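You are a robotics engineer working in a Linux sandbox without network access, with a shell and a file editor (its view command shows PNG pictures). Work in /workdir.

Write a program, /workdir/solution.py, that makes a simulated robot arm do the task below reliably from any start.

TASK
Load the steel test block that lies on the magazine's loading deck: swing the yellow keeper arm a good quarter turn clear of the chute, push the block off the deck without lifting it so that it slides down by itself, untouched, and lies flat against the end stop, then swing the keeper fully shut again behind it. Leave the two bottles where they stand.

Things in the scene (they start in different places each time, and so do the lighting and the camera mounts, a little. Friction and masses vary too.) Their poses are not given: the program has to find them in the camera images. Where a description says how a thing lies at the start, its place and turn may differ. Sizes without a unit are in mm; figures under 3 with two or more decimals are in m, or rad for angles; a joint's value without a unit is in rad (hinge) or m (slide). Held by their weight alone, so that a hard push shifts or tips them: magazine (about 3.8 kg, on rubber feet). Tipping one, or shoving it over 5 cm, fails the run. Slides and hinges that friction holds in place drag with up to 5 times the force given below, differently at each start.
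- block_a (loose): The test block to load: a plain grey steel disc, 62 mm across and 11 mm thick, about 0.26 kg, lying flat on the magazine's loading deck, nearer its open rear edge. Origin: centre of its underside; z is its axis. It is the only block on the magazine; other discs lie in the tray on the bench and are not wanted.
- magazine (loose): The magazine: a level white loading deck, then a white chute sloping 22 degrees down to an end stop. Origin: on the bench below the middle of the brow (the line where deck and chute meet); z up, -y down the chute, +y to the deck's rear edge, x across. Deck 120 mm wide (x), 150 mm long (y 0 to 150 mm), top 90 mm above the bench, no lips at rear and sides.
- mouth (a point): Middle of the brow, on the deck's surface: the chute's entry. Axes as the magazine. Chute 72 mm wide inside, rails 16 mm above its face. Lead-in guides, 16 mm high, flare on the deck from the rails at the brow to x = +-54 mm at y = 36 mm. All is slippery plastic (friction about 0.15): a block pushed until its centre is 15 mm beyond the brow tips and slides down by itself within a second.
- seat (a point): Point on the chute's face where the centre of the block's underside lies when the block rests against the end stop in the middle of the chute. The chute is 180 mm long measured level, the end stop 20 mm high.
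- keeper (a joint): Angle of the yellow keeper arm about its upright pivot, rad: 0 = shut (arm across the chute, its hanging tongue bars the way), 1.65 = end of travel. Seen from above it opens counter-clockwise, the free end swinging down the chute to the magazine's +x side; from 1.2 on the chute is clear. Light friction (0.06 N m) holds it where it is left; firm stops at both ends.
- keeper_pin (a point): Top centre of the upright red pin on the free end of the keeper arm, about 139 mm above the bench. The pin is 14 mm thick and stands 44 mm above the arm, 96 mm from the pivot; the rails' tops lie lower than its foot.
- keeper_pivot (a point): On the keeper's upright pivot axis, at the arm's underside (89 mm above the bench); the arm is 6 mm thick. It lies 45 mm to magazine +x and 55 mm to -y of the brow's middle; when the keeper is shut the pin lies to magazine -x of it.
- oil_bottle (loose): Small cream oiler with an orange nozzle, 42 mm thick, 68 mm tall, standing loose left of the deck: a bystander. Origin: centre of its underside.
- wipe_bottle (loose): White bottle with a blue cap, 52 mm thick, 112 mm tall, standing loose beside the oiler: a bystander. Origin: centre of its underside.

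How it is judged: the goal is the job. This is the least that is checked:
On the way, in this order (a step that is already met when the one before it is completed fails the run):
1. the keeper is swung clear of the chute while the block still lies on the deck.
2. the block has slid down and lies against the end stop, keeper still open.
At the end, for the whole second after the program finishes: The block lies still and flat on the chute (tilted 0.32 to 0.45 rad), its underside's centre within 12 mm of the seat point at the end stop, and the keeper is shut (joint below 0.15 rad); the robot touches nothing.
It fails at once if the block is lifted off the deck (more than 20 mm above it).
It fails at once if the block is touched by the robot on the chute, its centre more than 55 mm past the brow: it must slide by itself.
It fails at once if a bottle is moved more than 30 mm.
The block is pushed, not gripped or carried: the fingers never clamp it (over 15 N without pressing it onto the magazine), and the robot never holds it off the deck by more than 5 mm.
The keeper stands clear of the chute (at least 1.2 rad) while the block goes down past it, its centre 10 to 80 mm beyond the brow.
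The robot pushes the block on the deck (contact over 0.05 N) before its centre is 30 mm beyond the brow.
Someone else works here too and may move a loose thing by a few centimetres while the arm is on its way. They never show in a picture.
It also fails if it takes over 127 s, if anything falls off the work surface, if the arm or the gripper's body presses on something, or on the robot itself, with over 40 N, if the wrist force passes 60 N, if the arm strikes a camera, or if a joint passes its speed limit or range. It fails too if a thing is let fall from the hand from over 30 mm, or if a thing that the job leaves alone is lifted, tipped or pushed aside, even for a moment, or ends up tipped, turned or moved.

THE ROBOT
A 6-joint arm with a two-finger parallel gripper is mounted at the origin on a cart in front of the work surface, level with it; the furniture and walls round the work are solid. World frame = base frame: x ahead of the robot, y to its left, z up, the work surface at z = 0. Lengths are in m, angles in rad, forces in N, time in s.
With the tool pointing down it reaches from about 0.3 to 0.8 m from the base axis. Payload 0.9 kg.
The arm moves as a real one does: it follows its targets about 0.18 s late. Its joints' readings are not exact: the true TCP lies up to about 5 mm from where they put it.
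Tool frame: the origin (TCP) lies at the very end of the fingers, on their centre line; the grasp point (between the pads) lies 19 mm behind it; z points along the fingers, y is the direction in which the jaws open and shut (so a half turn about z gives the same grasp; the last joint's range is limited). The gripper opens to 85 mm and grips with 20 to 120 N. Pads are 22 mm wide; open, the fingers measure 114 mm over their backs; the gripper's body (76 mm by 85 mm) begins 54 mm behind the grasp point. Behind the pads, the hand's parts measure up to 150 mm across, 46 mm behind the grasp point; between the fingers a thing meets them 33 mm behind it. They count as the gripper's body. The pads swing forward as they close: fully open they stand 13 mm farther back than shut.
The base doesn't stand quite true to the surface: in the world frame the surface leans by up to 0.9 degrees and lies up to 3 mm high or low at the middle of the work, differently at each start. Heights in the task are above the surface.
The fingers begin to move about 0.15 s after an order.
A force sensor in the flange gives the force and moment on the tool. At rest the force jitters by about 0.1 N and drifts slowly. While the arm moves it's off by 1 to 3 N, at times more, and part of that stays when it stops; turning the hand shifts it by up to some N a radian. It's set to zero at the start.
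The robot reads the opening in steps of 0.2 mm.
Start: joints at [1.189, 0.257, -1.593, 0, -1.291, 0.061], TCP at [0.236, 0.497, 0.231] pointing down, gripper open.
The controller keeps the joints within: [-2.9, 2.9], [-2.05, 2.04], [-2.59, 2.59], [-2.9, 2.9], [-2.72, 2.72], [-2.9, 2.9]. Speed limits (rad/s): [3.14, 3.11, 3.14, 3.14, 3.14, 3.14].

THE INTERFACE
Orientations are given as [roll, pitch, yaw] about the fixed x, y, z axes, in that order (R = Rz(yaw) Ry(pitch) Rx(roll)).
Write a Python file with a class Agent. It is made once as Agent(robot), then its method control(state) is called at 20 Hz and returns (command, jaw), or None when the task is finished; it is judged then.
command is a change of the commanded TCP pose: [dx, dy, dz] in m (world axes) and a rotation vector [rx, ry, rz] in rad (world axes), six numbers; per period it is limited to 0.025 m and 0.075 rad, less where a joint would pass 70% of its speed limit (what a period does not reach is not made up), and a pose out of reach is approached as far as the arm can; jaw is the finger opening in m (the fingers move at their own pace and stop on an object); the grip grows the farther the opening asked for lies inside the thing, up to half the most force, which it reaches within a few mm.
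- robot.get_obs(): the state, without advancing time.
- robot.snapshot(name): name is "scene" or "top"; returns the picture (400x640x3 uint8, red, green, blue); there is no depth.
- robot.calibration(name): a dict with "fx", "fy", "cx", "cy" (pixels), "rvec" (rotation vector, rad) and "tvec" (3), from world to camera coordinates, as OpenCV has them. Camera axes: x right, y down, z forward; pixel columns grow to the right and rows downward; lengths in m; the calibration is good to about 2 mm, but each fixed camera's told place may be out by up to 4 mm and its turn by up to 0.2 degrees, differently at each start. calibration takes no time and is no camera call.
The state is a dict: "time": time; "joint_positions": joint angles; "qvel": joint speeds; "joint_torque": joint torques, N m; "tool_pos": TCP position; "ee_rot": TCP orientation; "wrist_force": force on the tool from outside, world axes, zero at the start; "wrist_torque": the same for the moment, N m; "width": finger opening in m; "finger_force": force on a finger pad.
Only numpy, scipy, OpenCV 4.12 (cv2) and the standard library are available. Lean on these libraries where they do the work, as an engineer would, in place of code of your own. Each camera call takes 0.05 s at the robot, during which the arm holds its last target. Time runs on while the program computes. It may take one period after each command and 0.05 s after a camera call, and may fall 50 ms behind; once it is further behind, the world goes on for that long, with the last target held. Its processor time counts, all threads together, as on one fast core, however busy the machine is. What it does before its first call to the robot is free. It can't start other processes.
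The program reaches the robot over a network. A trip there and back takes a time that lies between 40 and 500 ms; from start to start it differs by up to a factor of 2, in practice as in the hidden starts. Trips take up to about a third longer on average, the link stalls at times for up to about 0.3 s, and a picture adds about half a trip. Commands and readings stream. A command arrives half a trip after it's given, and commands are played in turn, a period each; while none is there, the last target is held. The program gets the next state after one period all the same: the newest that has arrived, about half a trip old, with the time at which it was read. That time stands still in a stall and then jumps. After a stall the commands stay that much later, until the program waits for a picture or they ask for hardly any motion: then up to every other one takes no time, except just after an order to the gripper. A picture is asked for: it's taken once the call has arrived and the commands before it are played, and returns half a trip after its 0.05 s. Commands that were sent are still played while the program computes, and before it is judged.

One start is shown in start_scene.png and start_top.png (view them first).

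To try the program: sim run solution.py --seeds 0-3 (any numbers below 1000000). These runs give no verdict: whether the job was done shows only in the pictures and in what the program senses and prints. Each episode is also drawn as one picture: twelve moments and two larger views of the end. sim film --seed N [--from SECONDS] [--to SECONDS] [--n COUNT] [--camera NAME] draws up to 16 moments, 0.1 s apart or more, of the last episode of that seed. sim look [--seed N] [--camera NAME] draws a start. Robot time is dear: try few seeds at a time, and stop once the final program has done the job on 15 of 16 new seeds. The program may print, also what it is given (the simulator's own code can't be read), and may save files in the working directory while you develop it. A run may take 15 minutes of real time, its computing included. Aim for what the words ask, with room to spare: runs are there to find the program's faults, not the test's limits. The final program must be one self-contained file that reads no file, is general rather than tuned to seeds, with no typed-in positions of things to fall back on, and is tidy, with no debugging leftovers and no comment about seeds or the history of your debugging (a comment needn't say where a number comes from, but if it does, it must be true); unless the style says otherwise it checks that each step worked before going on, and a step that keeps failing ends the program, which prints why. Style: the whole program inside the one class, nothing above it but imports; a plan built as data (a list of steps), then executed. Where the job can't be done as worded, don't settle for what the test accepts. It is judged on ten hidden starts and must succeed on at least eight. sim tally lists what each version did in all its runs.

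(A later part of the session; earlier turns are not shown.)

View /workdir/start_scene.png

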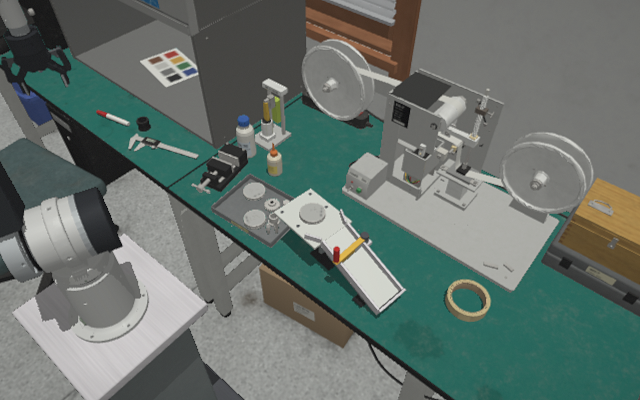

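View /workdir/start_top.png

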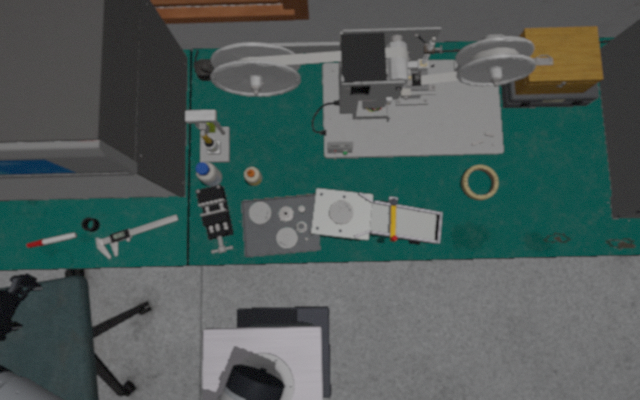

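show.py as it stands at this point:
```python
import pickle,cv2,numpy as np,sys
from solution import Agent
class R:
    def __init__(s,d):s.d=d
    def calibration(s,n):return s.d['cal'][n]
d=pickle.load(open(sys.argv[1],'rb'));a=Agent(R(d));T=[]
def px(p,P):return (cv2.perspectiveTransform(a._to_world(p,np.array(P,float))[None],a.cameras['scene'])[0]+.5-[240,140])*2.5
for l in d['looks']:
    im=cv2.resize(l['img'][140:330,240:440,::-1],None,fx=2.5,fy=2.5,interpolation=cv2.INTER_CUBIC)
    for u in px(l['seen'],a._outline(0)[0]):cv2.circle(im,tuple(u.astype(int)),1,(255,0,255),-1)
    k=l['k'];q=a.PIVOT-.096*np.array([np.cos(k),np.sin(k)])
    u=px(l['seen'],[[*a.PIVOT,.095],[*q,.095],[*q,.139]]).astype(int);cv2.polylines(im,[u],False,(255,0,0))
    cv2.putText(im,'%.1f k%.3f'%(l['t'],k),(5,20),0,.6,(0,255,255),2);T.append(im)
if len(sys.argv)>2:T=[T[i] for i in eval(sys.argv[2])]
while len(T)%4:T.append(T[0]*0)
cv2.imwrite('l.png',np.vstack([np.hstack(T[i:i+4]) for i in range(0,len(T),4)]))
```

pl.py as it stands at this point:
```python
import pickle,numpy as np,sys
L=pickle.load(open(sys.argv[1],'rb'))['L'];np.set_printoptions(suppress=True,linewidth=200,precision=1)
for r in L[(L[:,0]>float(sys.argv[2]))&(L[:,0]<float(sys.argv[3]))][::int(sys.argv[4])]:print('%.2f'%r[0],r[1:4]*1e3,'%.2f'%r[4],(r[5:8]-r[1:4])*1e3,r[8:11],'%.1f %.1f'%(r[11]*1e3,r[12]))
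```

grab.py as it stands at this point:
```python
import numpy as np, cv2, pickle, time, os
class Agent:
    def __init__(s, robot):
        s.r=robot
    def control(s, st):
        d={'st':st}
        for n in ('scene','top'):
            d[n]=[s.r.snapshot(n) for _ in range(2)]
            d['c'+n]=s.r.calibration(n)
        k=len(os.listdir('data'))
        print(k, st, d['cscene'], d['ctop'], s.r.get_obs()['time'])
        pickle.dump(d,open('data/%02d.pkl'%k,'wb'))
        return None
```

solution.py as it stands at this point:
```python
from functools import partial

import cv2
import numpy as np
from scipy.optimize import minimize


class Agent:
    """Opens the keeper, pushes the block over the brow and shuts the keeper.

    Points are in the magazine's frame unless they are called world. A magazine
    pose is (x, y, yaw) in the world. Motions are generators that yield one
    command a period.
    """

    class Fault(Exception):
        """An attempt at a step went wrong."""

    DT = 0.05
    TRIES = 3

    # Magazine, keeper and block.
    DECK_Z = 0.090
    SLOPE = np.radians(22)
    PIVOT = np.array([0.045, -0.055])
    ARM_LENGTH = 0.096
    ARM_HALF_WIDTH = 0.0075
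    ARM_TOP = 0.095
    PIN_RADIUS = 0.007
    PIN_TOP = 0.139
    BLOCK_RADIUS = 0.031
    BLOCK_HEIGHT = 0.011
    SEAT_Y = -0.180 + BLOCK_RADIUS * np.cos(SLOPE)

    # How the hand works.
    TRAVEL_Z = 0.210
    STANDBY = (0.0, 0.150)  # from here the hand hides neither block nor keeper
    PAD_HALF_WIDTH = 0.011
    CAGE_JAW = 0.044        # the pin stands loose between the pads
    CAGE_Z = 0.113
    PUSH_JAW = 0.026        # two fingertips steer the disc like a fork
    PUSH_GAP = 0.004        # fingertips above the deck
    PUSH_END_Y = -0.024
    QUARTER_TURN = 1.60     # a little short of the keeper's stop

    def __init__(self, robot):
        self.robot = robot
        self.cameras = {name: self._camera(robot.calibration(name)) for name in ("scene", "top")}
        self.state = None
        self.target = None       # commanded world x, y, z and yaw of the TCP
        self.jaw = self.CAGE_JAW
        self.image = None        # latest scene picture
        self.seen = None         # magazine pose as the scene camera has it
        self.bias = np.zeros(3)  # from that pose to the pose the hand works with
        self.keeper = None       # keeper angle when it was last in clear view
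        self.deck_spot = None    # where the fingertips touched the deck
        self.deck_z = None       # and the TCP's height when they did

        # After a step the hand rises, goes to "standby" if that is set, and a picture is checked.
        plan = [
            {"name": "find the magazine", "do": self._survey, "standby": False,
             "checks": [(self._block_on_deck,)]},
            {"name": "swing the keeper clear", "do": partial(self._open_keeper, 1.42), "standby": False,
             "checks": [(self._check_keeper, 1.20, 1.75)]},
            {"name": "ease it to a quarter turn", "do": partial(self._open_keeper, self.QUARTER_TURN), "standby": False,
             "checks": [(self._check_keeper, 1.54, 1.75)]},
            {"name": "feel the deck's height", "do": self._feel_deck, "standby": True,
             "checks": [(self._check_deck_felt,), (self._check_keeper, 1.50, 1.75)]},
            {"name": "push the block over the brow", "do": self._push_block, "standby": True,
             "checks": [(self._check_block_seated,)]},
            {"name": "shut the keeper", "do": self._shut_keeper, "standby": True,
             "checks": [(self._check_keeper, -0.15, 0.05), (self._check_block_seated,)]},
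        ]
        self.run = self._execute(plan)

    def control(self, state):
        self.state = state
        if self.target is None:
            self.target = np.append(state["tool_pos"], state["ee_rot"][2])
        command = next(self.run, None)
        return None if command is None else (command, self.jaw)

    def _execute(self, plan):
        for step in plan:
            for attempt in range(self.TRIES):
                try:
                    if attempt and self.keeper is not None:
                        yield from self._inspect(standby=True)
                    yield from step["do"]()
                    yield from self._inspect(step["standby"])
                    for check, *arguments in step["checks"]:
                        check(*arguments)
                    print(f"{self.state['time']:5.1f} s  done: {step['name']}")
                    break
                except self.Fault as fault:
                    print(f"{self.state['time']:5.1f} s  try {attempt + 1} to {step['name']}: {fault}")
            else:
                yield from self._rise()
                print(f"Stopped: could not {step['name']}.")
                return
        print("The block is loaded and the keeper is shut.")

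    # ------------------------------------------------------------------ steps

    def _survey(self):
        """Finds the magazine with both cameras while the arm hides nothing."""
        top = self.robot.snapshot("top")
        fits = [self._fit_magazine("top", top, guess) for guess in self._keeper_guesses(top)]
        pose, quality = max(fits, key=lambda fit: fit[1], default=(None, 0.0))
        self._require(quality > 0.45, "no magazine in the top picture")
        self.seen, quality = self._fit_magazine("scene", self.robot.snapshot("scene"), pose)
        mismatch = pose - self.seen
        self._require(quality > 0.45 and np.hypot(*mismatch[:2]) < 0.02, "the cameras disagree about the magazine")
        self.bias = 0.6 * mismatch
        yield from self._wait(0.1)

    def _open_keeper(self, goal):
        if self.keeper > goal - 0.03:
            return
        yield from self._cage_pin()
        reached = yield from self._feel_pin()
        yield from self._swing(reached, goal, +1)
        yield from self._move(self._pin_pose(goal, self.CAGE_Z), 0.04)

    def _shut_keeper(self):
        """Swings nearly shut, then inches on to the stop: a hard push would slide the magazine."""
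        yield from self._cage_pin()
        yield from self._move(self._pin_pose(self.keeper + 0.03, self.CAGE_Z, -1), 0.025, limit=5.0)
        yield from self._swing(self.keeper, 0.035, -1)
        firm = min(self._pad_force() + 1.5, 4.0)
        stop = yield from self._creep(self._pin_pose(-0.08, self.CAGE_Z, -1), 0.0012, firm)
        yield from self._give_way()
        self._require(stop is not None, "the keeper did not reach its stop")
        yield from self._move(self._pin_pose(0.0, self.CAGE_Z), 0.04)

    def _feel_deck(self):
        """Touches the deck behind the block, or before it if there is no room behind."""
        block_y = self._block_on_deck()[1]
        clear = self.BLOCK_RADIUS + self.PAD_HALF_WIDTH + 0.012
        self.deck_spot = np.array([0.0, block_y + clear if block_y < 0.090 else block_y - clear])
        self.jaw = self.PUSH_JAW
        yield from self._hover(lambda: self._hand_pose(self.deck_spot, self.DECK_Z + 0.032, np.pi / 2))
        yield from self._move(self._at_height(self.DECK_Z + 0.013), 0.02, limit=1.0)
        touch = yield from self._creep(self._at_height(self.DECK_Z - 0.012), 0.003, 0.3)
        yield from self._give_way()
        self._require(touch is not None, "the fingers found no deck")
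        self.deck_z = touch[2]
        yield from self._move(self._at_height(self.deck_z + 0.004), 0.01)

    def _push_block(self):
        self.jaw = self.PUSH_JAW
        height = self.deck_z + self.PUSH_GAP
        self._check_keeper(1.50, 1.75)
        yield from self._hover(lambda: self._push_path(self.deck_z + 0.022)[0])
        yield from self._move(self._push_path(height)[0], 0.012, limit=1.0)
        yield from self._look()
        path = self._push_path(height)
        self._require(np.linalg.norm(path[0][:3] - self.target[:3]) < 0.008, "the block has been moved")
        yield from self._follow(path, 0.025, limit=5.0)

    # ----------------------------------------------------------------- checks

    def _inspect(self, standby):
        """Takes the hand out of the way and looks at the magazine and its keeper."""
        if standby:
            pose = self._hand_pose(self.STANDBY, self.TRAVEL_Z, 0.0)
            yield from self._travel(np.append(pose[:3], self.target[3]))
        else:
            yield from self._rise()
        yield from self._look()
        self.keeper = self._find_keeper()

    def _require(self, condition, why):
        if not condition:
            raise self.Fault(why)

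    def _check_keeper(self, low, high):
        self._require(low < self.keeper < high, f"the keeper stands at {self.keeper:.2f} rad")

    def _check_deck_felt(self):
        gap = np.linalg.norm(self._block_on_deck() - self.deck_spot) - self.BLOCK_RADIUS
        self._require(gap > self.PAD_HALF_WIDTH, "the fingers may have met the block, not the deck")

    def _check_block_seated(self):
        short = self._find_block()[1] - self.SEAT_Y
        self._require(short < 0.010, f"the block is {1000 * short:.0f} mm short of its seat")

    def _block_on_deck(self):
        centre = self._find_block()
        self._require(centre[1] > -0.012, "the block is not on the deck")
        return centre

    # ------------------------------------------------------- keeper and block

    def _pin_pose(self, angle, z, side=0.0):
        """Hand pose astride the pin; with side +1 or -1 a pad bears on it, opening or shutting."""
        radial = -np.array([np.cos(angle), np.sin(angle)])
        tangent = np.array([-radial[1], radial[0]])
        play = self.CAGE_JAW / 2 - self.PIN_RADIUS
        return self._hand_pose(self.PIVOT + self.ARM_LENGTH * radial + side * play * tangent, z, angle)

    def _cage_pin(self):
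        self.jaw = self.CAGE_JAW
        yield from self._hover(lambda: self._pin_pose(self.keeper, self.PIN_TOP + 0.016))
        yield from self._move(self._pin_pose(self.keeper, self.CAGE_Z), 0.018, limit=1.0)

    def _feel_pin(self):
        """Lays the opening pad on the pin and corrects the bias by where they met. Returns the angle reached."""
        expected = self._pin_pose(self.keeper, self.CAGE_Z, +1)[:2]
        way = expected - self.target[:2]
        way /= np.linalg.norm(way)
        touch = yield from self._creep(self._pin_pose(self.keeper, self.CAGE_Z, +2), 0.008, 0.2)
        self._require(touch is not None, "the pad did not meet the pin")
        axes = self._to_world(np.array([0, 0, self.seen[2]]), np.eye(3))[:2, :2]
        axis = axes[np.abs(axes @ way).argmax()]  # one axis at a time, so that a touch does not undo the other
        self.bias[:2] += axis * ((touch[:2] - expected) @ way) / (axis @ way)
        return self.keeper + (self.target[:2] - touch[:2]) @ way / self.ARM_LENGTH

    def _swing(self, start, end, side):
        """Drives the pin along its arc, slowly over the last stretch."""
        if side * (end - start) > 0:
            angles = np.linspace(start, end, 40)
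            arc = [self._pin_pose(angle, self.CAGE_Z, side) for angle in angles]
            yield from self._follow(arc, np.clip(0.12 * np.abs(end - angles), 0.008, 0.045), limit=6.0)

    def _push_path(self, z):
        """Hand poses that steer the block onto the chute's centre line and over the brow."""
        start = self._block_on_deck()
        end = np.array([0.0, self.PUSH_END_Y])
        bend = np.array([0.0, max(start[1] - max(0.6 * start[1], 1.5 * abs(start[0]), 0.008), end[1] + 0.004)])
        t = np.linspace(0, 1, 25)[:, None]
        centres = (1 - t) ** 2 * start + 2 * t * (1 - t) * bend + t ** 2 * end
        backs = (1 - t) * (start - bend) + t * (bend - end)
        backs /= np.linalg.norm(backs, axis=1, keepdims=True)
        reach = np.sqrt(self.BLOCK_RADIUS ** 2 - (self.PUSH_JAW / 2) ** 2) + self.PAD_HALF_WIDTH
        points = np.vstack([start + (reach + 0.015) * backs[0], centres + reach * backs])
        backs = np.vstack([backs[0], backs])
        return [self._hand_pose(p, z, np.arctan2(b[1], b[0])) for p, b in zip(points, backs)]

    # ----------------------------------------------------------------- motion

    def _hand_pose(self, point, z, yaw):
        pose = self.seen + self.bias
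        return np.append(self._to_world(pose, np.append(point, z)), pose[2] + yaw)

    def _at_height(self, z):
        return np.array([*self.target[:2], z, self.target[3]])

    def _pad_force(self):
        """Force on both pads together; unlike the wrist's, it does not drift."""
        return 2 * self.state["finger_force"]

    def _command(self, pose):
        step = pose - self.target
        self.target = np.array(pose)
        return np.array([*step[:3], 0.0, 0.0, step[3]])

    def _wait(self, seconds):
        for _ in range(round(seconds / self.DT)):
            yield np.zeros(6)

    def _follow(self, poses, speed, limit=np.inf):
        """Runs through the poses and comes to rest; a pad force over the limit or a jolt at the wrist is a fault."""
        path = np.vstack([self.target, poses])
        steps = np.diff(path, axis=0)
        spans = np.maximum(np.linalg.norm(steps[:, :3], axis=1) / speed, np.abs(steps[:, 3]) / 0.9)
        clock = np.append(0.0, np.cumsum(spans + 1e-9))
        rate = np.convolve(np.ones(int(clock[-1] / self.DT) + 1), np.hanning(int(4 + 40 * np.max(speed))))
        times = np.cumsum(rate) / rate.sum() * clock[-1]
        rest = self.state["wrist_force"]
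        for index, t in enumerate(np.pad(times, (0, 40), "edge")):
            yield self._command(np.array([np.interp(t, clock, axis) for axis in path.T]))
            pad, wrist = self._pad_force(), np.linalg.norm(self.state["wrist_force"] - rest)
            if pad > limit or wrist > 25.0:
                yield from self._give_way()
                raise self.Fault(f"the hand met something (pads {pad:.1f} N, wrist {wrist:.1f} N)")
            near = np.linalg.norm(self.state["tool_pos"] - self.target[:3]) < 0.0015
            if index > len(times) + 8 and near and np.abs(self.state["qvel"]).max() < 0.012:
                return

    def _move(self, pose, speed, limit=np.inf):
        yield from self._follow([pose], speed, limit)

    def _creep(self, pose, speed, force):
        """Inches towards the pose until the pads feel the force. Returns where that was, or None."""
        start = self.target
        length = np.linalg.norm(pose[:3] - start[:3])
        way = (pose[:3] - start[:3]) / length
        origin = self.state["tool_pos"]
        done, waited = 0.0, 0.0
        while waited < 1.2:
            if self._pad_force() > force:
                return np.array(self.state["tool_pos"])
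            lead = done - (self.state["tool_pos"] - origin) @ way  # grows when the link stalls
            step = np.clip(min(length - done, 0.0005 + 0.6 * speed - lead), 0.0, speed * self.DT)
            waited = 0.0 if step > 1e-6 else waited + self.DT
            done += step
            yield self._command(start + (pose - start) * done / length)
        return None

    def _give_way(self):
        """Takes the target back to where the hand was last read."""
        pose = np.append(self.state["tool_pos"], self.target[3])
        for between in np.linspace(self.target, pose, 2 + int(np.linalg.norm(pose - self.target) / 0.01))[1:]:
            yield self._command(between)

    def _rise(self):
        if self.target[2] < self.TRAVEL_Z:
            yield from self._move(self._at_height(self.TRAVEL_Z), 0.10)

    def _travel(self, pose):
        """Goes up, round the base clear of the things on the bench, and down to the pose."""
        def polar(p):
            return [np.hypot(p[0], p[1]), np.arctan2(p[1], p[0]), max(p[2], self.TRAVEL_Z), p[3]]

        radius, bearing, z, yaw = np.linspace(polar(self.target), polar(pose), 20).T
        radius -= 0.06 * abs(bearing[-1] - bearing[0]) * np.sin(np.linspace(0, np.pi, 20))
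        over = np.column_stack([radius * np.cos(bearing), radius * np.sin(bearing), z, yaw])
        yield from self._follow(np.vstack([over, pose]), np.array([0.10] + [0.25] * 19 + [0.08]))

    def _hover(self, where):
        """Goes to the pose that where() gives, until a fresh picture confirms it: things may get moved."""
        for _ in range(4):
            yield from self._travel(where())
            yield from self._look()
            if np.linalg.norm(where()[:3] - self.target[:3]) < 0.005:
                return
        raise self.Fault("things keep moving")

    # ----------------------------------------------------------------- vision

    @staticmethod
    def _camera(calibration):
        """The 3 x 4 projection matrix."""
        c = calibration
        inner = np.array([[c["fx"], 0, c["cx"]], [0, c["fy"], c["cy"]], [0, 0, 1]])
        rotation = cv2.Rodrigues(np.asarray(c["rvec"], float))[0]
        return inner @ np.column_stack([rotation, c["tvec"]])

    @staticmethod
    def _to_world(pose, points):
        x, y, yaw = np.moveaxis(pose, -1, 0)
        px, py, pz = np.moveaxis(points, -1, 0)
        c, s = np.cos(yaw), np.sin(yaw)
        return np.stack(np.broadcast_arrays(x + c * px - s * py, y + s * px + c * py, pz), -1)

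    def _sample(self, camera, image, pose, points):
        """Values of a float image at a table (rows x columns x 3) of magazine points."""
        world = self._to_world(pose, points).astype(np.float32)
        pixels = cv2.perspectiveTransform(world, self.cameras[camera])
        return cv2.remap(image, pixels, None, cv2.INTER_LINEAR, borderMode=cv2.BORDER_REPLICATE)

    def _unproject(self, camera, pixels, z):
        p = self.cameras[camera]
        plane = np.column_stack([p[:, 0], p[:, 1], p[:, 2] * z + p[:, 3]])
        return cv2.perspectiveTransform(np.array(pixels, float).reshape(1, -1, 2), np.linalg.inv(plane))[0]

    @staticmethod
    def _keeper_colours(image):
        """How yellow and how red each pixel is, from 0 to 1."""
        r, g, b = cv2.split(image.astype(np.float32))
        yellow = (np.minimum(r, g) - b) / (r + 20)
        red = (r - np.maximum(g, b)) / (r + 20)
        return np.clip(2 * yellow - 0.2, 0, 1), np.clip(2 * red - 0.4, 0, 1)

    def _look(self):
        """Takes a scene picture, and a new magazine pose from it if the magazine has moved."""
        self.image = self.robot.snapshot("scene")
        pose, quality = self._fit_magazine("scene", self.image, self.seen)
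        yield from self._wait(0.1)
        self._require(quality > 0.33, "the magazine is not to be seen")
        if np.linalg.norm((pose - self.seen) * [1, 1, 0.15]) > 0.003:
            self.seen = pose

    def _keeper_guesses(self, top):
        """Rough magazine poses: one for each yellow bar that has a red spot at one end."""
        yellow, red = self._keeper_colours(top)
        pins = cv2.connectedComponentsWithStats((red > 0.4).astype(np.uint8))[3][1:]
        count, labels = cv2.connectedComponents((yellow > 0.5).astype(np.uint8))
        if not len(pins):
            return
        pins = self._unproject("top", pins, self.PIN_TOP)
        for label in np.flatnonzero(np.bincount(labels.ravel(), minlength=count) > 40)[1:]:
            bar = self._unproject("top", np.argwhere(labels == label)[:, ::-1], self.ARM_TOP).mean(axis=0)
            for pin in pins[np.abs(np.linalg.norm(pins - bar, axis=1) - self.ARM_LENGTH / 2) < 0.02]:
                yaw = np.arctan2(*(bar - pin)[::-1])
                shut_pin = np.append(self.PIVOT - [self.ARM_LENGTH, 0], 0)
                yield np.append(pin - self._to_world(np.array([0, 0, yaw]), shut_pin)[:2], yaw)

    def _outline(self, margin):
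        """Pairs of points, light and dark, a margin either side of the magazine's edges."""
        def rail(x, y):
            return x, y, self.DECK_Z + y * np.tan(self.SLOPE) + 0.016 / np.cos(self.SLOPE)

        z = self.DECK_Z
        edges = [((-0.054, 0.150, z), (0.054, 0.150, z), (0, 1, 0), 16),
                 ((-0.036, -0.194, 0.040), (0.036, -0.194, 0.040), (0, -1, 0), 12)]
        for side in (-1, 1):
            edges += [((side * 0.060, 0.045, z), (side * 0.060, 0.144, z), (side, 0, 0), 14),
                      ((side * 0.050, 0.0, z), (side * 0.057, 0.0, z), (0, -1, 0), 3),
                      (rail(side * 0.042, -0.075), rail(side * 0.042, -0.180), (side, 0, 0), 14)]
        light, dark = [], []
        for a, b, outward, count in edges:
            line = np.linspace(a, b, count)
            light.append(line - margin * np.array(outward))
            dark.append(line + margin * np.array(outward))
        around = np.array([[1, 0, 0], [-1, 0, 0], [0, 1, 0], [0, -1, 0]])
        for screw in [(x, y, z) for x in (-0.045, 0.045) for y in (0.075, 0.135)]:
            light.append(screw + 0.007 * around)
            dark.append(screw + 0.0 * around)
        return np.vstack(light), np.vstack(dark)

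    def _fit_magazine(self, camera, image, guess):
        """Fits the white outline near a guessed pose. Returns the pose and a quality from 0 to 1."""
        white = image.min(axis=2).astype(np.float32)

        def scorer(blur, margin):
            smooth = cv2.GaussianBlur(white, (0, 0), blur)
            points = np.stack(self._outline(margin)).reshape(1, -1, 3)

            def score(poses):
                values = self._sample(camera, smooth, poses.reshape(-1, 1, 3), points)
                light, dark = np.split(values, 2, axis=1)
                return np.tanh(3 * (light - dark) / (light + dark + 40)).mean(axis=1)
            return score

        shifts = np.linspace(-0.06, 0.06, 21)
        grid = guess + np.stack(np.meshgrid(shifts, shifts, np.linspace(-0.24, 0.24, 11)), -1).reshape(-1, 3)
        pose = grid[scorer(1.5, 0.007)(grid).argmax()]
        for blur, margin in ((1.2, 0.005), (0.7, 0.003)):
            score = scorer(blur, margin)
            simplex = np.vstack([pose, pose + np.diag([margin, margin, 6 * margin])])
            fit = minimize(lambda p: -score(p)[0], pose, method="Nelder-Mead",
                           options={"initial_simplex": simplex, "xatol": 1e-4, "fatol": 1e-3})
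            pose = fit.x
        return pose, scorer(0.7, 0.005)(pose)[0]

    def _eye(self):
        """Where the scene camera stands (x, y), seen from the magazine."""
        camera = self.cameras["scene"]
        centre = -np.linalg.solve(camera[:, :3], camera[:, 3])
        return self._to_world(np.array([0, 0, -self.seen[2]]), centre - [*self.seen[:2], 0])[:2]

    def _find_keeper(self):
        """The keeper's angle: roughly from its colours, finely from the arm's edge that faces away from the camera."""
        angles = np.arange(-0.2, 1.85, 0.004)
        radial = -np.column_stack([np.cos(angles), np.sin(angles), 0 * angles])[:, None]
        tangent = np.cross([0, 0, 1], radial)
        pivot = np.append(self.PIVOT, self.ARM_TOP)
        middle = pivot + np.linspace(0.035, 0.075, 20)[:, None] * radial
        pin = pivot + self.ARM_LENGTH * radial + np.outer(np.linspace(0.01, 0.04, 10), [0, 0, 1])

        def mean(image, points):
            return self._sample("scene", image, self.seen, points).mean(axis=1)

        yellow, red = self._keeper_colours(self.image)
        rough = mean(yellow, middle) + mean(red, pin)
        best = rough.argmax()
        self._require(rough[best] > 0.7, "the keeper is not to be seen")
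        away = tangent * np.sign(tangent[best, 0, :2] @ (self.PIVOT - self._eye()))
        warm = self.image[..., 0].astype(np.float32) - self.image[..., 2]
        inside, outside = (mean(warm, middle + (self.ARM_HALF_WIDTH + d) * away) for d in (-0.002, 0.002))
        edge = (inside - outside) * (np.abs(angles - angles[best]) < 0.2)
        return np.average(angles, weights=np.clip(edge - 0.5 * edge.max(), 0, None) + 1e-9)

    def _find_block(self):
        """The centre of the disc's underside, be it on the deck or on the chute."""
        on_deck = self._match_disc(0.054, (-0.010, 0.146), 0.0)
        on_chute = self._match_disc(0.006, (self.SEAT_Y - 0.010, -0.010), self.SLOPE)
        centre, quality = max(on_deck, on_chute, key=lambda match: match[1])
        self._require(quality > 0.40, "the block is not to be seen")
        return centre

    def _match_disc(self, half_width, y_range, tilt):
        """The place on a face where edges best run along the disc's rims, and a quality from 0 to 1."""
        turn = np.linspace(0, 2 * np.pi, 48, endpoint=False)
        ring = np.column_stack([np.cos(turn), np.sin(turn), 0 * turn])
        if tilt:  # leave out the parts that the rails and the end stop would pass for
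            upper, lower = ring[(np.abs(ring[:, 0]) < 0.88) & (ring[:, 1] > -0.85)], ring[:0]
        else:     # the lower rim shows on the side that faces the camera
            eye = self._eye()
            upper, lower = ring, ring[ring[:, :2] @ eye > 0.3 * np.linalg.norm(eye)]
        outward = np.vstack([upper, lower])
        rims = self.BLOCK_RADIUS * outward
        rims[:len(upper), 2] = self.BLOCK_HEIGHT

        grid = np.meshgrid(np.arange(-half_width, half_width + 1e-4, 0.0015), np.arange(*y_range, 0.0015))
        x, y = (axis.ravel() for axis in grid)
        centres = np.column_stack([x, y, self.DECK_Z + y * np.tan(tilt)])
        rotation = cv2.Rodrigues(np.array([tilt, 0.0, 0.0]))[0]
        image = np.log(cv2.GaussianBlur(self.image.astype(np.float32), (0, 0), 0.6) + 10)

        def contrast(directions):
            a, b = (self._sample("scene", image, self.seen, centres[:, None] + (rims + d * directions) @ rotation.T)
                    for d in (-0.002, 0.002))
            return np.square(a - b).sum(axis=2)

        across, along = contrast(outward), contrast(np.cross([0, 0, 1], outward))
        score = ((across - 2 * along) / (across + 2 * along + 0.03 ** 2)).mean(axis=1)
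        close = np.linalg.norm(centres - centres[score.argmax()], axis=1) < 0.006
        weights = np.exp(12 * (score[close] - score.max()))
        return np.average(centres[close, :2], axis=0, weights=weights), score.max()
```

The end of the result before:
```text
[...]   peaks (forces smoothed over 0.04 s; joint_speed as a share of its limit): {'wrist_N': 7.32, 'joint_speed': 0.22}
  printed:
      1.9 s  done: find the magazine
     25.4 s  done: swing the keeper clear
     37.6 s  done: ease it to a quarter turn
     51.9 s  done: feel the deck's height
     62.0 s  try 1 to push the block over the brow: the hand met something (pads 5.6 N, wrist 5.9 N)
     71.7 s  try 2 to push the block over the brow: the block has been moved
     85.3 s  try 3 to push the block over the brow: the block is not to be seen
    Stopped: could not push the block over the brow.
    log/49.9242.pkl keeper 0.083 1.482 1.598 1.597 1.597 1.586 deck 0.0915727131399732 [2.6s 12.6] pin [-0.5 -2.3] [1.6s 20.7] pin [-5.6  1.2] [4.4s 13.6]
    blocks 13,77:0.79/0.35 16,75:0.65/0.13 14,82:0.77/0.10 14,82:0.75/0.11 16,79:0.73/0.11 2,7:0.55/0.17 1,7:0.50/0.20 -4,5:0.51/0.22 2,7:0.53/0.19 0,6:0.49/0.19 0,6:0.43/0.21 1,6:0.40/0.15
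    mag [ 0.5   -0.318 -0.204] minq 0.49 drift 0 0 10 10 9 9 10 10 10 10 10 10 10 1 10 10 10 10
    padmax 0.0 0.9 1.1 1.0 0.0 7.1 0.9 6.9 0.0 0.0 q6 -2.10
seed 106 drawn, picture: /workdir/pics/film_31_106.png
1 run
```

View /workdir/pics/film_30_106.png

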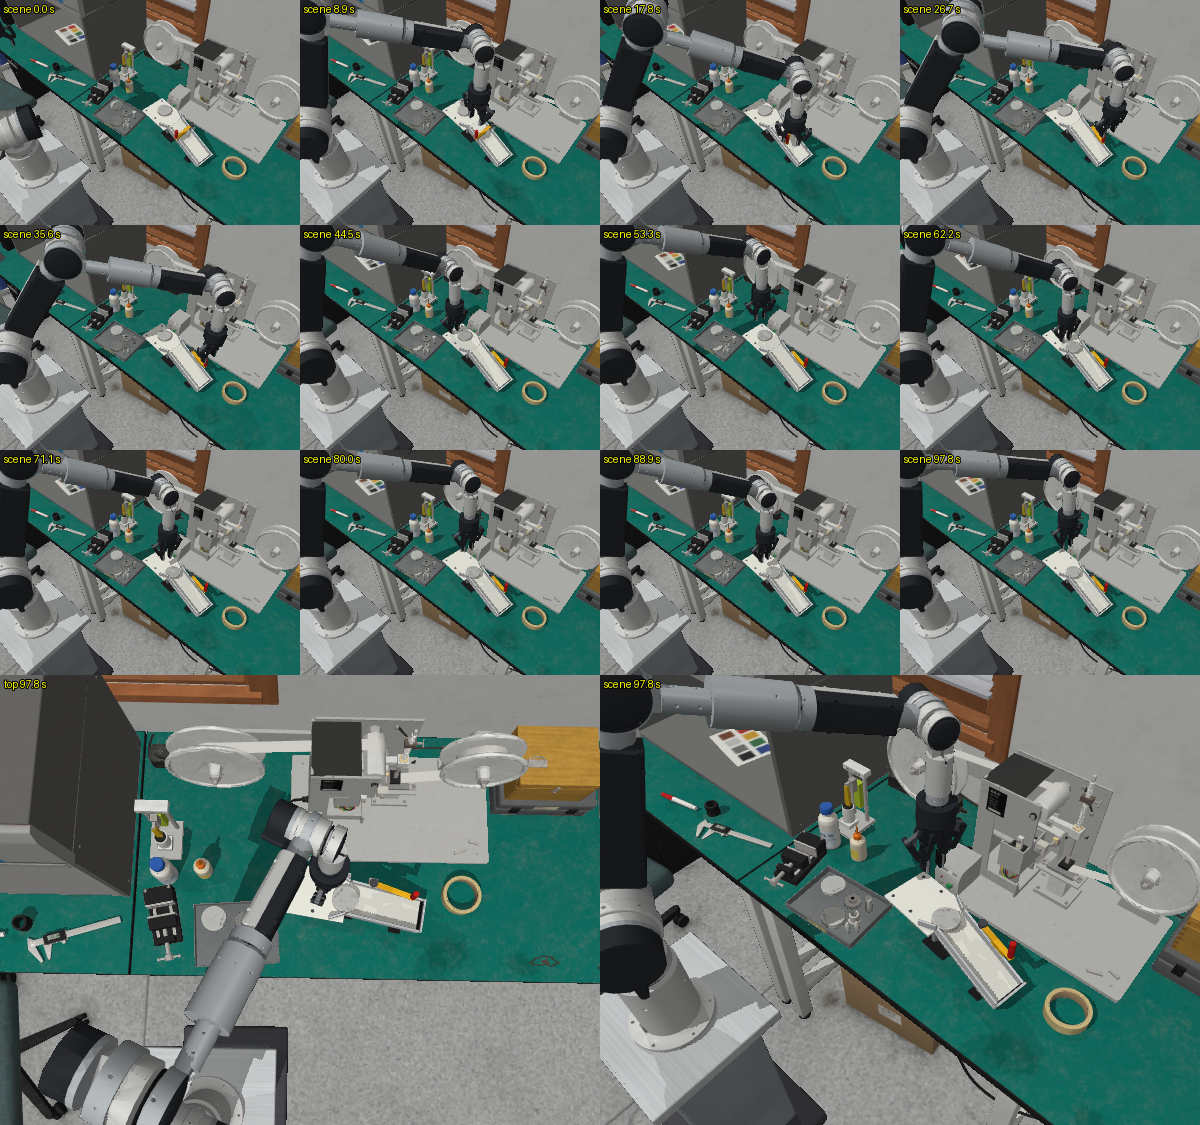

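```bash
cd /workdir; python3 show.py log/49.9242.pkl "[0,1,2,3,7,9,10,13]"; python3 pl.py log/49.9242.pkl 57 63 3; python3 -c "
import pickle
for l in pickle.load(open('log/49.9242.pkl','rb'))['looks']:print(round(l['t'],1),l['seen'].round(4),l['bias'].round(4))"
```

View /workdir/l.png

```text
57.01 [ 546.5 -197.1   95.6] 1.08 [0.1 0.3 4.2] [-0.1  0.5  0.4] 25.9 0.0
57.16 [ 546.5 -197.1   95.6] 1.08 [0.1 0.3 2.5] [-0.1  0.4  0.5] 25.9 0.0
57.31 [ 546.5 -197.1   95.6] 1.08 [0.1 0.3 1. ] [-0.3  0.7  0.3] 25.9 0.0
57.46 [ 546.5 -197.1   95.6] 1.08 [0.1 0.2 0.6] [-0.   0.1  0.3] 25.9 0.0
58.00 [ 546.5 -197.1   95.6] 1.08 [0.1 0.2 0.6] [0.  0.1 0.4] 25.9 0.0
58.15 [ 548.1 -199.    95.6] 1.06 [-1.5  2.1  0.6] [0.3 0.2 0.5] 25.9 0.0
58.30 [ 550.3 -201.8   95.6] 1.03 [-3.7  5.   0.6] [0.1 0.3 0.5] 25.9 0.0
58.45 [ 548.4 -205.    95.6] 1.03 [-1.9  8.   0.3] [-0.2  0.5  0.6] 25.9 0.0
58.60 [ 546.5 -208.2   95.6] 1.03 [ 0.3  9.6 -1.3] [-0.3  0.3 -0.3] 25.9 0.0
58.75 [ 544.6 -211.4   95.6] 1.03 [ 4.5  9.6 -0.5] [ 0.6 -0.2 -0.2] 25.9 0.0
58.90 [ 542.7 -214.6   95.6] 1.03 [ 5.3  9.6 -0.3] [-0.1  0.2  0.4] 25.9 0.0
59.05 [ 540.4 -217.5   95.6] 1.05 [ 6.4  9.2 -0.3] [0.4 1.2 0.2] 25.9 0.4
59.20 [ 538.2 -220.5   95.6] 1.06 [ 7.4  8.8 -0.3] [0.4 0.4 0.6] 25.9 0.2
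59.35 [ 535.9 -223.5   95.6] 1.07 [ 7.3  8.7 -0.1] [-0.1  0.3 -0.1] 25.9 0.2
59.50 [ 533.8 -226.5   95.6] 1.09 [6.5 9.  0.3] [ 0.9 -0.1 -0.5] 25.9 0.2
59.65 [ 531.6 -229.5   95.6] 1.10 [6.1 9.2 0.5] [0.8 0.7 0.4] 25.9 0.2
59.80 [ 529.5 -232.6   95.6] 1.11 [6.2 9.2 0.6] [0.8 0.2 0.3] 25.9 0.2
59.95 [ 527.4 -235.7   95.6] 1.12 [6.2 9.3 0.6] [1.  0.8 0.4] 25.9 0.2
60.10 [ 525.4 -238.8   95.6] 1.14 [6.1 9.3 0.6] [0.7 0.7 0.6] 25.9 0.2
60.25 [ 523.5 -242.    95.6] 1.15 [6.  9.4 0.6] [0.1 0.8 0.7] 25.9 0.2
60.40 [ 521.5 -245.2   95.6] 1.16 [5.9 9.5 0.6] [-0.1  0.5  1.2] 25.9 0.3
60.55 [ 519.7 -248.4   95.6] 1.17 [5.8 9.6 0.6] [0.5 0.7 0.7] 25.9 0.3
60.70 [ 517.8 -251.6   95.6] 1.18 [5.7 9.6 0.6] [0.1 0.8 0.9] 25.9 0.3
60.85 [ 516.  -254.9   95.6] 1.20 [5.6 9.7 0.6] [0.7 0.7 0.9] 25.9 0.3
61.00 [ 514.2 -258.1   95.6] 1.21 [5.4 9.8 0.6] [0.1 0.8 0.6] 25.9 0.3
61.15 [ 512.5 -261.4   95.6] 1.22 [5.3 9.8 0.6] [0.2 1.1 0.6] 25.9 0.3
61.30 [ 510.9 -264.8   95.6] 1.23 [5.2 9.9 0.6] [0.4 1.1 1.2] 25.9 0.3
61.45 [ 509.2 -268.1   95.6] 1.24 [ 5.  10.   0.6] [0.1 1.3 1.3] 25.9 0.3
61.60 [ 507.6 -271.5   95.6] 1.25 [ 4.9 10.   0.6] [-0.4  0.5  1.1] 25.9 0.3
61.75 [ 506.1 -274.9   95.6] 1.26 [ 4.7 10.1  0.6] [0.2 0.9 1.6] 25.9 0.4
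61.90 [ 507.5 -272.3   95.9] 1.27 [2.4 4.8 0.3] [4.2 3.7 2.6] 25.9 2.8
62.05 [ 509.9 -267.6   96.2] 1.27 [-1.4 -2.9 -0.1] [0.3 2.2 1.7] 25.9 0.7
62.20 [ 509.9 -267.6   98. ] 1.27 [-3.6 -6.9 -1.9] [-0.4  0.8  0.6] 25.9 0.3
62.35 [ 509.9 -267.6  105.3] 1.27 [-3.2 -4.9 -9.2] [-1.4 -0.2  0.5] 25.9 0.0
62.50 [ 509.9 -267.6  118.2] 1.27 [ -1.6  -0.9 -22.1] [-0.5 -0.7  0.7] 25.9 0.0
62.65 [ 509.9 -267.6  132.8] 1.27 [ -1.4   0.3 -35.1] [-0.8 -0.3 -0.5] 25.9 0.0
62.80 [ 509.9 -267.6  147.5] 1.27 [ -0.6   0.3 -41. ] [-0.3  0.1 -0.4] 25.9 0.0
62.95 [ 509.9 -267.6  162.1] 1.27 [ -0.    0.2 -42.2] [ 0.3  0.8 -0.4] 25.9 0.0
1.9 [ 0.5065 -0.319  -0.1555] [-0.0032 -0.0026 -0.0053]
8.0 [ 0.4998 -0.3183 -0.2056] [-0.0032 -0.0026 -0.0053]
11.0 [ 0.4998 -0.3183 -0.2056] [-0.0032 -0.0026 -0.0053]
25.4 [ 0.4998 -0.3183 -0.2056] [-0.0037 -0.0049 -0.0053]
27.8 [ 0.4998 -0.3183 -0.2056] [-0.0037 -0.0049 -0.0053]
37.6 [ 0.4998 -0.3183 -0.2056] [-0.0093 -0.0037 -0.0053]
41.5 [ 0.4998 -0.3183 -0.2056] [-0.0093 -0.0037 -0.0053]
51.9 [ 0.4998 -0.3183 -0.2056] [-0.0093 -0.0037 -0.0053]
55.2 [ 0.4998 -0.3183 -0.2056] [-0.0093 -0.0037 -0.0053]
58.0 [ 0.4998 -0.3183 -0.2056] [-0.0093 -0.0037 -0.0053]
65.4 [ 0.4998 -0.3183 -0.2056] [-0.0093 -0.0037 -0.0053]
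68.8 [ 0.4998 -0.3183 -0.2056] [-0.0093 -0.0037 -0.0053]
71.7 [ 0.5057 -0.3185 -0.1508] [-0.0093 -0.0037 -0.0053]
75.0 [ 0.5004 -0.3184 -0.2062] [-0.0093 -0.0037 -0.0053]
78.3 [ 0.5004 -0.3184 -0.2062] [-0.0093 -0.0037 -0.0053]
82.5 [ 0.5004 -0.3184 -0.2062] [-0.0093 -0.0037 -0.0053]
85.3 [ 0.5004 -0.3184 -0.2062] [-0.0093 -0.0037 -0.0053]
```

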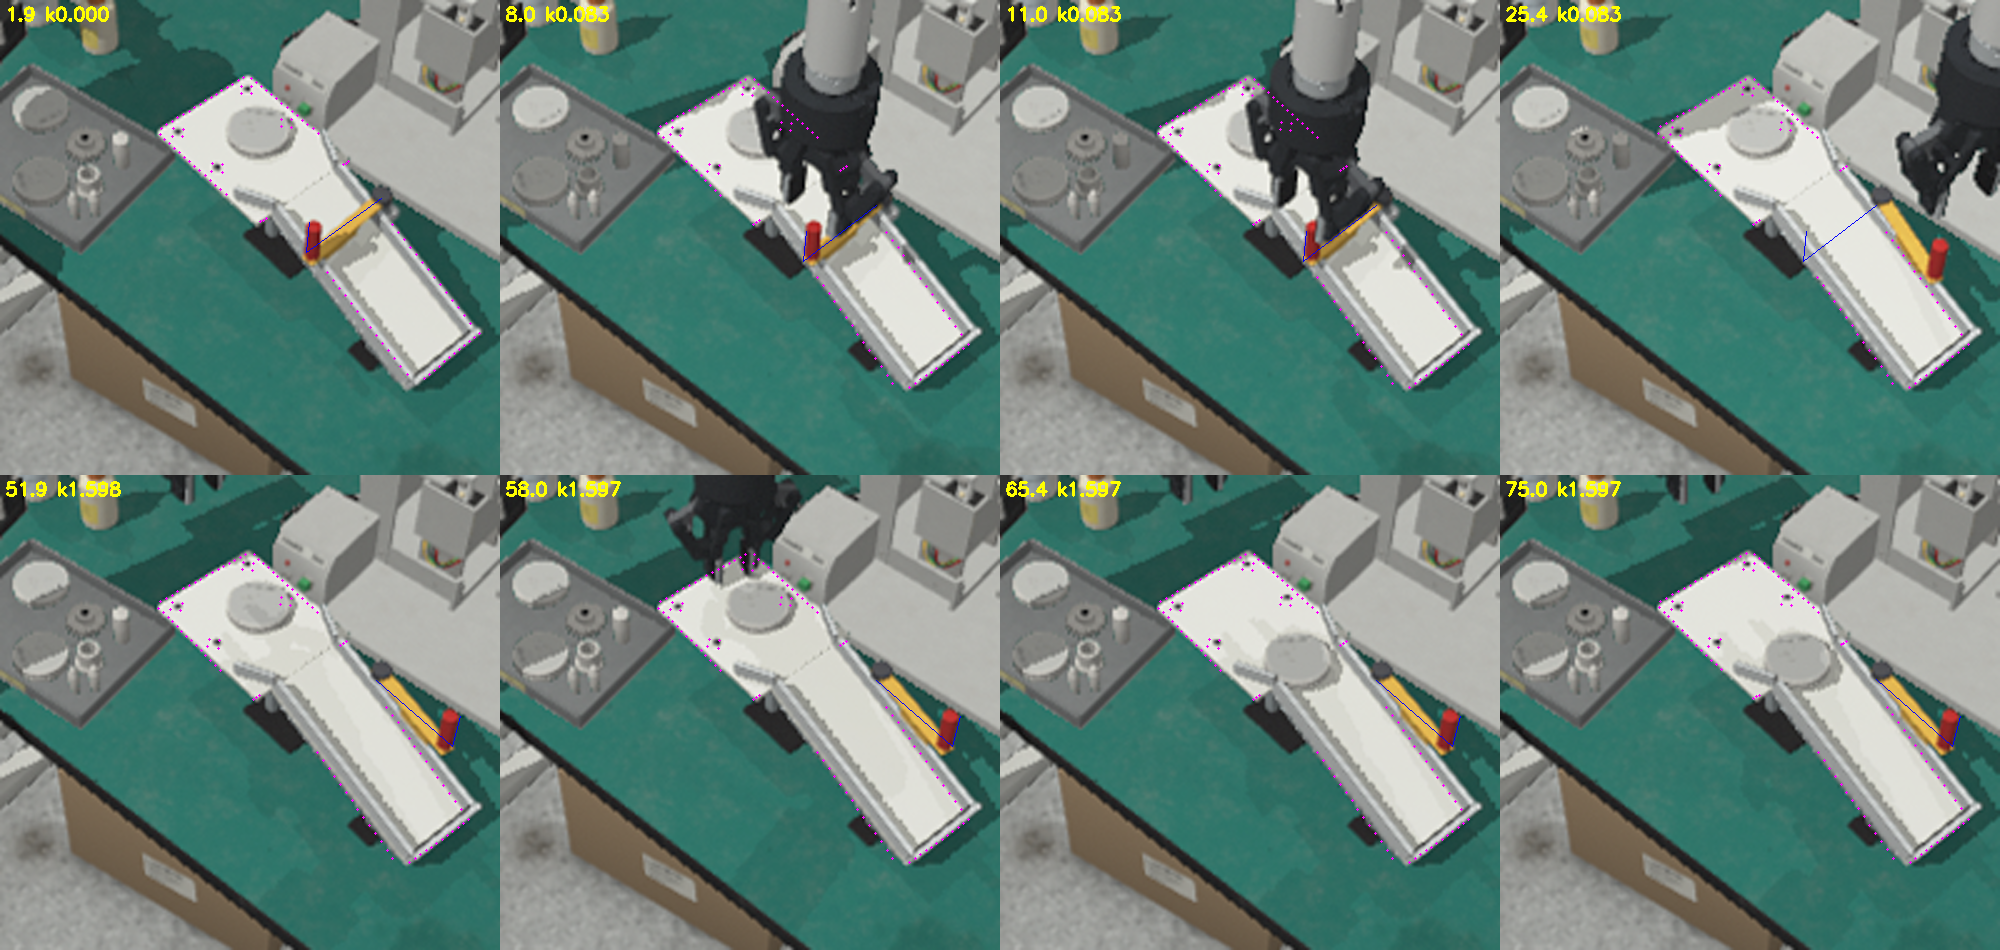

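```bash
cd /workdir; cat > grab.py <<'E'
import pickle
class Agent:
    def __init__(s, robot):
        s.r=robot
    def control(s, st):
        d={}
        for n in ('scene','top'):
            d[n]=[s.r.snapshot(n)]
            d['c'+n]=s.r.calibration(n)
        pickle.dump(d,open('data/g%.4f.pkl'%(d['ctop']['tvec'][1]*100),'wb'))
        return None
E
sim run grab.py --seeds 106-106 >/dev/null; sim run grab.py --seeds 200-229 | tail -1
cp solution.py old.py
python3 - <<'E'
s=open('solution.py').read()
def rep(a,b,new):
    global s
    i=s.index(a);j=s.index(b,i);s=s[:i]+new+s[j:]
def sub(a,b):
    global s
    assert a in s,a
    s=s.replace(a,b)
rep('    def _outline(self','        shifts = np.linspace','''    def _outline(self, eye, margin):
        """Points a margin inside and outside the edges of the deck (with its screws) and of the chute."""
        def straddle(edges):
            return np.hstack([[np.linspace(a, b, count) + d * np.array(outward) for d in (-margin, margin)]
                              for a, b, outward, count in edges])

        def on_chute(x, y, height):
            return x, y, self.DECK_Z + y * np.tan(self.SLOPE) + height

        # A wall that faces the camera is outlined by its lower edge, any other by its upper edge.
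        z = self.DECK_Z
        end_y, end_z = self.END_WALL[int(eye[1] < -0.19)]
        deck = [((-0.054, 0.150, z), (0.054, 0.150, z), (0, 1, 0), 16)]
        chute = [((-0.036, end_y, end_z), (0.036, end_y, end_z), (0, -1, 0), 12)]
        for side in (-1, 1):
            deck += [((side * 0.060, 0.045, z), (side * 0.060, 0.144, z), (side, 0, 0), 14),
                     ((side * 0.050, 0.0, z), (side * 0.057, 0.0, z), (0, -1, 0), 3)]
            x, height = side * 0.042, self.RAIL[int(side * eye[0] > 0.042)]
            chute.append((on_chute(x, -0.075, height), on_chute(x, -0.180, height), (side, 0, 0), 14))
        screws = np.repeat([(x, y, z) for x in (-0.045, 0.045) for y in (0.075, 0.135)], 6, axis=0)
        turn = np.arange(len(screws)) * np.pi / 3
        around = screws + 0.007 * np.column_stack([np.cos(turn), np.sin(turn), 0 * turn])
        return np.hstack([straddle(deck), [around, screws]]), straddle(chute)

    def _fit_magazine(self, camera, image, guess):
        """Fits the outline near a guessed pose. Returns the pose and a quality from 0 to 1.

        The deck is told by being white. The chute, whose walls may be lit or
        shaded, is told by not being the bench's green.
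        """
        white = image.min(axis=2).astype(np.float32)
        green = np.maximum(image[..., 1].astype(np.float32) - image[..., 0], 0)

        def scorer(blur, margin):
            layers = [cv2.GaussianBlur(layer, (0, 0), blur) for layer in (white, green)]
            outline = self._outline(self._eye(camera, guess), margin)

            def score(poses):
                (light, dark), (plain, bench) = (
                    np.split(self._sample(camera, layer, poses.reshape(-1, 1, 3), points.reshape(1, -1, 3)), 2, axis=1)
                    for layer, points in zip(layers, outline))
                contrasts = np.hstack([3 * (light - dark) / (light + dark + 40), (bench - plain) / 40])
                return np.tanh(contrasts).mean(axis=1)
            return score

''')
rep('    def _eye(self)','    def _find_keeper','''    def _eye(self, camera, pose):
        """Where a camera stands (x, y), seen from a magazine at the pose."""
        matrix = self.cameras[camera]
        centre = -np.linalg.solve(matrix[:, :3], matrix[:, 3])
        return self._to_world(np.array([0, 0, -pose[2]]), centre - [*pose[:2], 0])[:2]

''')
s=s.replace('self._eye()','self._eye("scene", self.seen)')
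sub('    PIVOT = np','''    RAIL = (0.017, -0.006)                          # upper and lower edge, above the chute's face
    END_WALL = ((-0.194, 0.040), (-0.186, 0.010))   # y and z of its upper and lower edge
    PIVOT = np''')
rep('        end = np.array([0.0, self.PUSH_END_Y])','        t = np.linspace(0, 1, 25)','''        bend = np.array([0.0, start[1] - max(0.6 * start[1], 1.5 * abs(start[0]), 0.030)])
        end = np.array([0.0, min(self.PUSH_END_Y, bend[1] - 0.002)])
''')
open('solution.py','w').write(s)
E
cat > off6.py <<'E'
import pickle,cv2,numpy as np,glob
from solution import Agent
from scipy.optimize import minimize
np.set_printoptions(suppress=True,precision=1,linewidth=200)
class R:
    def __init__(s,d):s.d=d
    def calibration(s,n):return s.d['c'+n]
    def snapshot(s,n):return s.d[n][0]
def cen(a,cam,im,pose,c):
    r=.008;X,Y=np.meshgrid(np.arange(-r,r+1e-5,.0004),np.arange(-r,r+1e-5,.0004))
    v=a._sample(cam,im.astype('f4'),pose,np.stack([X+c[0],Y+c[1],X*0+.09],-1)).mean(2);v=np.clip(np.median(v)*.85-v,0,None)*(np.hypot(X,Y)<r)+1e-9
    return np.array([(v*X).sum(),(v*Y).sum()])/v.sum()*1e3
def edge(a,cam,im,pose,P,n):
    g=np.maximum(im[...,1].astype('f4')-im[...,0],0);o=np.arange(-.012,.012,.0005)
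    v=a._sample(cam,cv2.GaussianBlur(g,(0,0),.7),pose,P[None]+o[:,None,None]*n).mean(1);d=np.gradient(v);return 1e3*np.average(o,weights=np.clip(d-.6*d.max(),0,None)+1e-9)
A=[]
for f in sorted(glob.glob('data/*.pkl')):
    d=pickle.load(open(f,'rb'));a=Agent(R(d))
    pt,qt=max([a._fit_magazine('top',d['top'][0],g) for g in a._keeper_guesses(d['top'][0])],key=lambda f:f[1])
    ps,qs=a._fit_magazine('scene',d['scene'][0],pt)
    row=[qt*100,qs*100,*((ps-pt)*1e3)]
    for cam,p in(('top',pt),('scene',ps)):
        im=d[cam][0];row+=list(np.mean([cen(a,cam,im,p,(x,.135)) for x in(-.045,.045)],0))
        C=a._outline(a._eye(cam,p),0)[1][0]
        row+=[edge(a,cam,im,p,C[:12],np.array([0,-1,0])),edge(a,cam,im,p,C[12:26],np.array([-1,0,0])),edge(a,cam,im,p,C[26:],np.array([1,0,0]))]
    a.image=d['scene'][0];a.seen=ps;row.append(1e3*a._find_keeper());row.append(100*a._match_disc(.054,(-.01,.146),0)[1]);row+=list(a._find_block()*1e3)
    A.append(row);print(f[5:12],*['%6.1f'%v for v in row])
print('median ',*['%6.1f'%v for v in np.median(A,0)])
E
python3 off6.py
```

```text
30 run
00.pkl   65.4   71.8   -6.2    3.5   -2.1   -0.2    0.5    3.1    2.7    2.2   -0.2   -1.0   -2.4    0.8    0.5   50.3   83.3   -5.2   89.2
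01.pkl   69.0   71.8    3.7   -4.9    2.9   -0.3    0.2    2.0    5.1    2.3   -0.4   -0.8   -2.8    1.5    1.5   12.1   80.0    9.9   95.0
02.pkl   69.4   65.7   -2.6    2.6   -1.2   -0.2    0.2    2.2    2.9    2.3    0.2   -0.2   -1.3    1.4    1.4   98.9   82.4   -9.4   85.6
03.pkl   72.9   71.7   -2.0    2.2    4.0    0.3    0.1    1.4    2.9    2.3    0.5   -1.2    6.4    2.3    1.9   92.3   77.2    1.5   66.1
04.pkl   74.3   78.0    0.6   -1.8    2.7    0.2   -0.7    0.8    2.7    2.2    0.4   -0.0   -1.8    0.9    1.2   -1.6   76.2   -5.7   85.7
05.pkl   62.9   71.3    2.7    5.4    0.8   -0.4    0.2    2.8    4.0    1.7   -0.2   -1.0   -2.0    0.9    1.3  107.8   78.8   -0.9   93.9
06.pkl   70.2   70.3    2.9    2.1   11.7   -0.2    0.2    2.5    3.8    2.7    0.3   -1.1   -2.6    0.8    1.2   92.7   75.6   -9.6   77.1
07.pkl   73.8   67.7   -4.8   -1.3   -6.6    0.5    0.2    1.2    3.5    2.4    0.0    0.2    4.8    4.2    1.2   17.0   82.0   -6.1   72.8
g47.003   68.9   73.1    6.4   -1.9    1.2   -0.1    0.5    2.8    5.6    1.9    0.1    0.0    2.3    2.3    2.0   92.6   81.8   -0.6   79.5
g47.398   69.7   66.7    4.2    0.9    0.6    0.0    0.2    1.1    3.5    2.4   -0.1   -0.0   -0.6    1.7    1.2   42.7   83.2   16.3   94.7
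g47.512   66.8   71.5    2.5   -2.5    1.4   -0.3    0.8    3.3    3.6    2.4   -0.2   -0.5   -0.5    2.1    2.1    0.2   77.4   -6.5   70.7
g47.670   64.2   71.8   -2.9   -1.4    4.6    0.2    0.4    2.4    3.2    1.8   -0.1   -0.5    0.7    3.0    1.4   20.4   72.9  -16.4   80.7
g48.182   64.3   73.6   -1.6   -0.3    5.5   -0.1   -0.0    1.7    2.7    1.9   -0.4   -0.9    3.9    2.4    1.9   88.6   83.8    5.2   86.2
g48.306   67.4   65.0    1.3    2.0    1.3    0.9    0.3    2.1    3.3    2.8    1.1   -0.2   -1.2    1.5    1.9   56.7   64.5   -3.0   79.9
g48.398   62.2   70.5   -5.9   -4.5   -3.4    0.1   -0.1    0.0    6.1    2.0   -0.1    0.0    1.9    1.7    0.7   73.3   76.9   -3.3   78.6
g48.511   71.5   74.1    0.4   11.1    5.3    0.7    0.4    3.6    4.7    2.7    0.1   -0.7    1.0    2.6    1.8   91.5   80.7   -9.7   88.6
g48.552   64.1   72.2   -0.2   -4.6    0.6    0.3    0.5    1.8    6.0    1.5    0.5   -1.3   -3.5    1.3    1.1   67.5   72.4   17.3   97.8
g48.762   64.9   70.4    9.0   -4.5    2.6    0.5    0.1    2.7    2.6    3.4    0.6   -1.6   -0.7    1.8    1.8   82.6   82.1   -7.7   96.4
g48.813   63.4   73.3    2.7    5.1    3.8   -0.1    0.7    4.1    4.1    2.1   -0.5   -1.1   -2.0    1.9    1.9   72.7   84.0   -1.1   77.2
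g48.993   65.6   69.7   -3.3    0.5    2.2   -0.0    0.2    2.0    3.6    1.5    0.1   -0.9    1.8    1.6    1.0   99.4   83.9    2.6   86.7
g49.332   66.3   74.1   -0.3    4.3   -5.1    0.3    0.6    3.3    2.8    2.0    0.2    0.0   -0.6    1.5    2.1   52.1   81.8   -1.0   93.7
g49.735   66.6   70.4   -9.2   -3.4    2.8   -0.8    0.3    2.8    5.8    2.8   -0.5   -0.0   -7.0    0.4    1.0   -7.2   70.9   10.7  100.0
g49.804   68.0   70.3    7.9   -2.5    0.2    0.2    0.1    1.8    3.0    2.1    0.2   -0.6   -1.9    1.3    1.2   46.5   82.0   -1.3   84.5
g49.904   71.7   77.1   -3.4    0.9   -2.3    0.3    0.0    1.7    2.8    2.8    0.1    0.1   -0.1    1.8    1.4   84.7   79.7    9.2   87.2
g49.924   69.5   68.3    5.0    5.1   -1.3    0.7   -0.2    1.1    3.5    2.4    0.5   -0.3    0.6    2.3    2.4   99.9   78.7   10.4   80.3
g50.082   64.3   75.8    2.8    1.5   -0.1    0.0    0.3    2.1    3.9    1.5    0.2    0.2    0.4    1.7    1.8   15.0   84.3    2.7   95.1
g50.132   70.2   67.1   -4.0   -2.0    4.6    0.0   -0.2    1.0    2.6    2.3    0.4   -1.4   -3.1    1.3    1.1    4.3   76.5   -6.5   98.0
g50.181   70.6   73.8    1.3   -5.0    4.3   -0.4    0.4    2.5    2.7    2.6   -0.1   -1.5   -2.5    1.2    1.2    3.7   81.7    1.0   77.7
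g50.288   64.5   74.0   10.5   -3.9    3.4    0.4    0.2    2.1    1.7    1.9   -0.5   -1.4   -1.7    1.2    1.6   37.3   84.7   -5.1   98.9
g50.416   71.7   74.1    5.0    6.7    5.8   -0.0    0.0    2.4    2.6    2.8    0.6   -1.0   -1.8    1.3    1.4   17.4   79.3    0.7   84.1
g50.544   64.0   74.4    1.0   -1.8   -6.0    0.0   -0.7    0.2    6.8    1.1    0.3   -0.2   -0.9    2.3    1.3   64.7   74.2    7.1   83.0
g50.549   62.5   73.8    0.0    1.2    1.9   -0.1    0.1    1.1    2.6    1.2   -0.2   -2.0   -2.8    1.0    1.0   35.9   81.9   -2.2   86.4
g50.639   62.7   68.4   -3.8   -1.0    1.1    0.1   -0.3    1.6    8.4    1.5    0.6   -0.9   -2.0    2.3    0.7   70.9   79.8   -9.3  107.7
g50.697   62.6   71.3    1.5   -3.1   -3.7    0.2   -0.2    0.8    8.5    1.3    0.1    0.2    0.1    1.9    1.5   65.9   80.8   -4.8   92.4
g50.751   68.4   70.5    6.2   -0.4   -3.2   -0.0    0.5    4.0    4.6    2.4    0.5   -0.6   -0.8    2.2    1.4   16.7   76.5    4.0   79.4
g50.945   69.3   70.6   -0.5   -8.2    1.2    0.1    0.3    2.3    3.4    2.4    0.8   -1.2   -2.8    1.7    1.1   34.6   72.7    4.1   76.7
g50.956   71.7   72.7   -1.6   -3.6   -1.1    0.3    0.1    0.4    3.1    2.3    0.3   -0.8   -2.6    1.8    1.4   40.9   72.4   20.9   85.3
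g51.170   66.2   75.6   -1.4   -3.1   -1.0    0.3    0.5    1.3    3.1    1.7    0.4    0.4    0.5    2.1    1.6   42.1   78.9   -0.5   72.7
g51.771   63.2   73.0    0.7    6.7    5.9   -0.6    0.5    1.9    7.7    1.6    0.1   -1.5   -2.5    0.9    1.2    0.3   77.5    2.0  101.5
median    66.8   71.8    0.6   -1.0    1.2    0.0    0.2    2.0    3.5    2.2    0.1   -0.7   -1.2    1.7    1.4   50.3   79.7   -0.9   85.7
```

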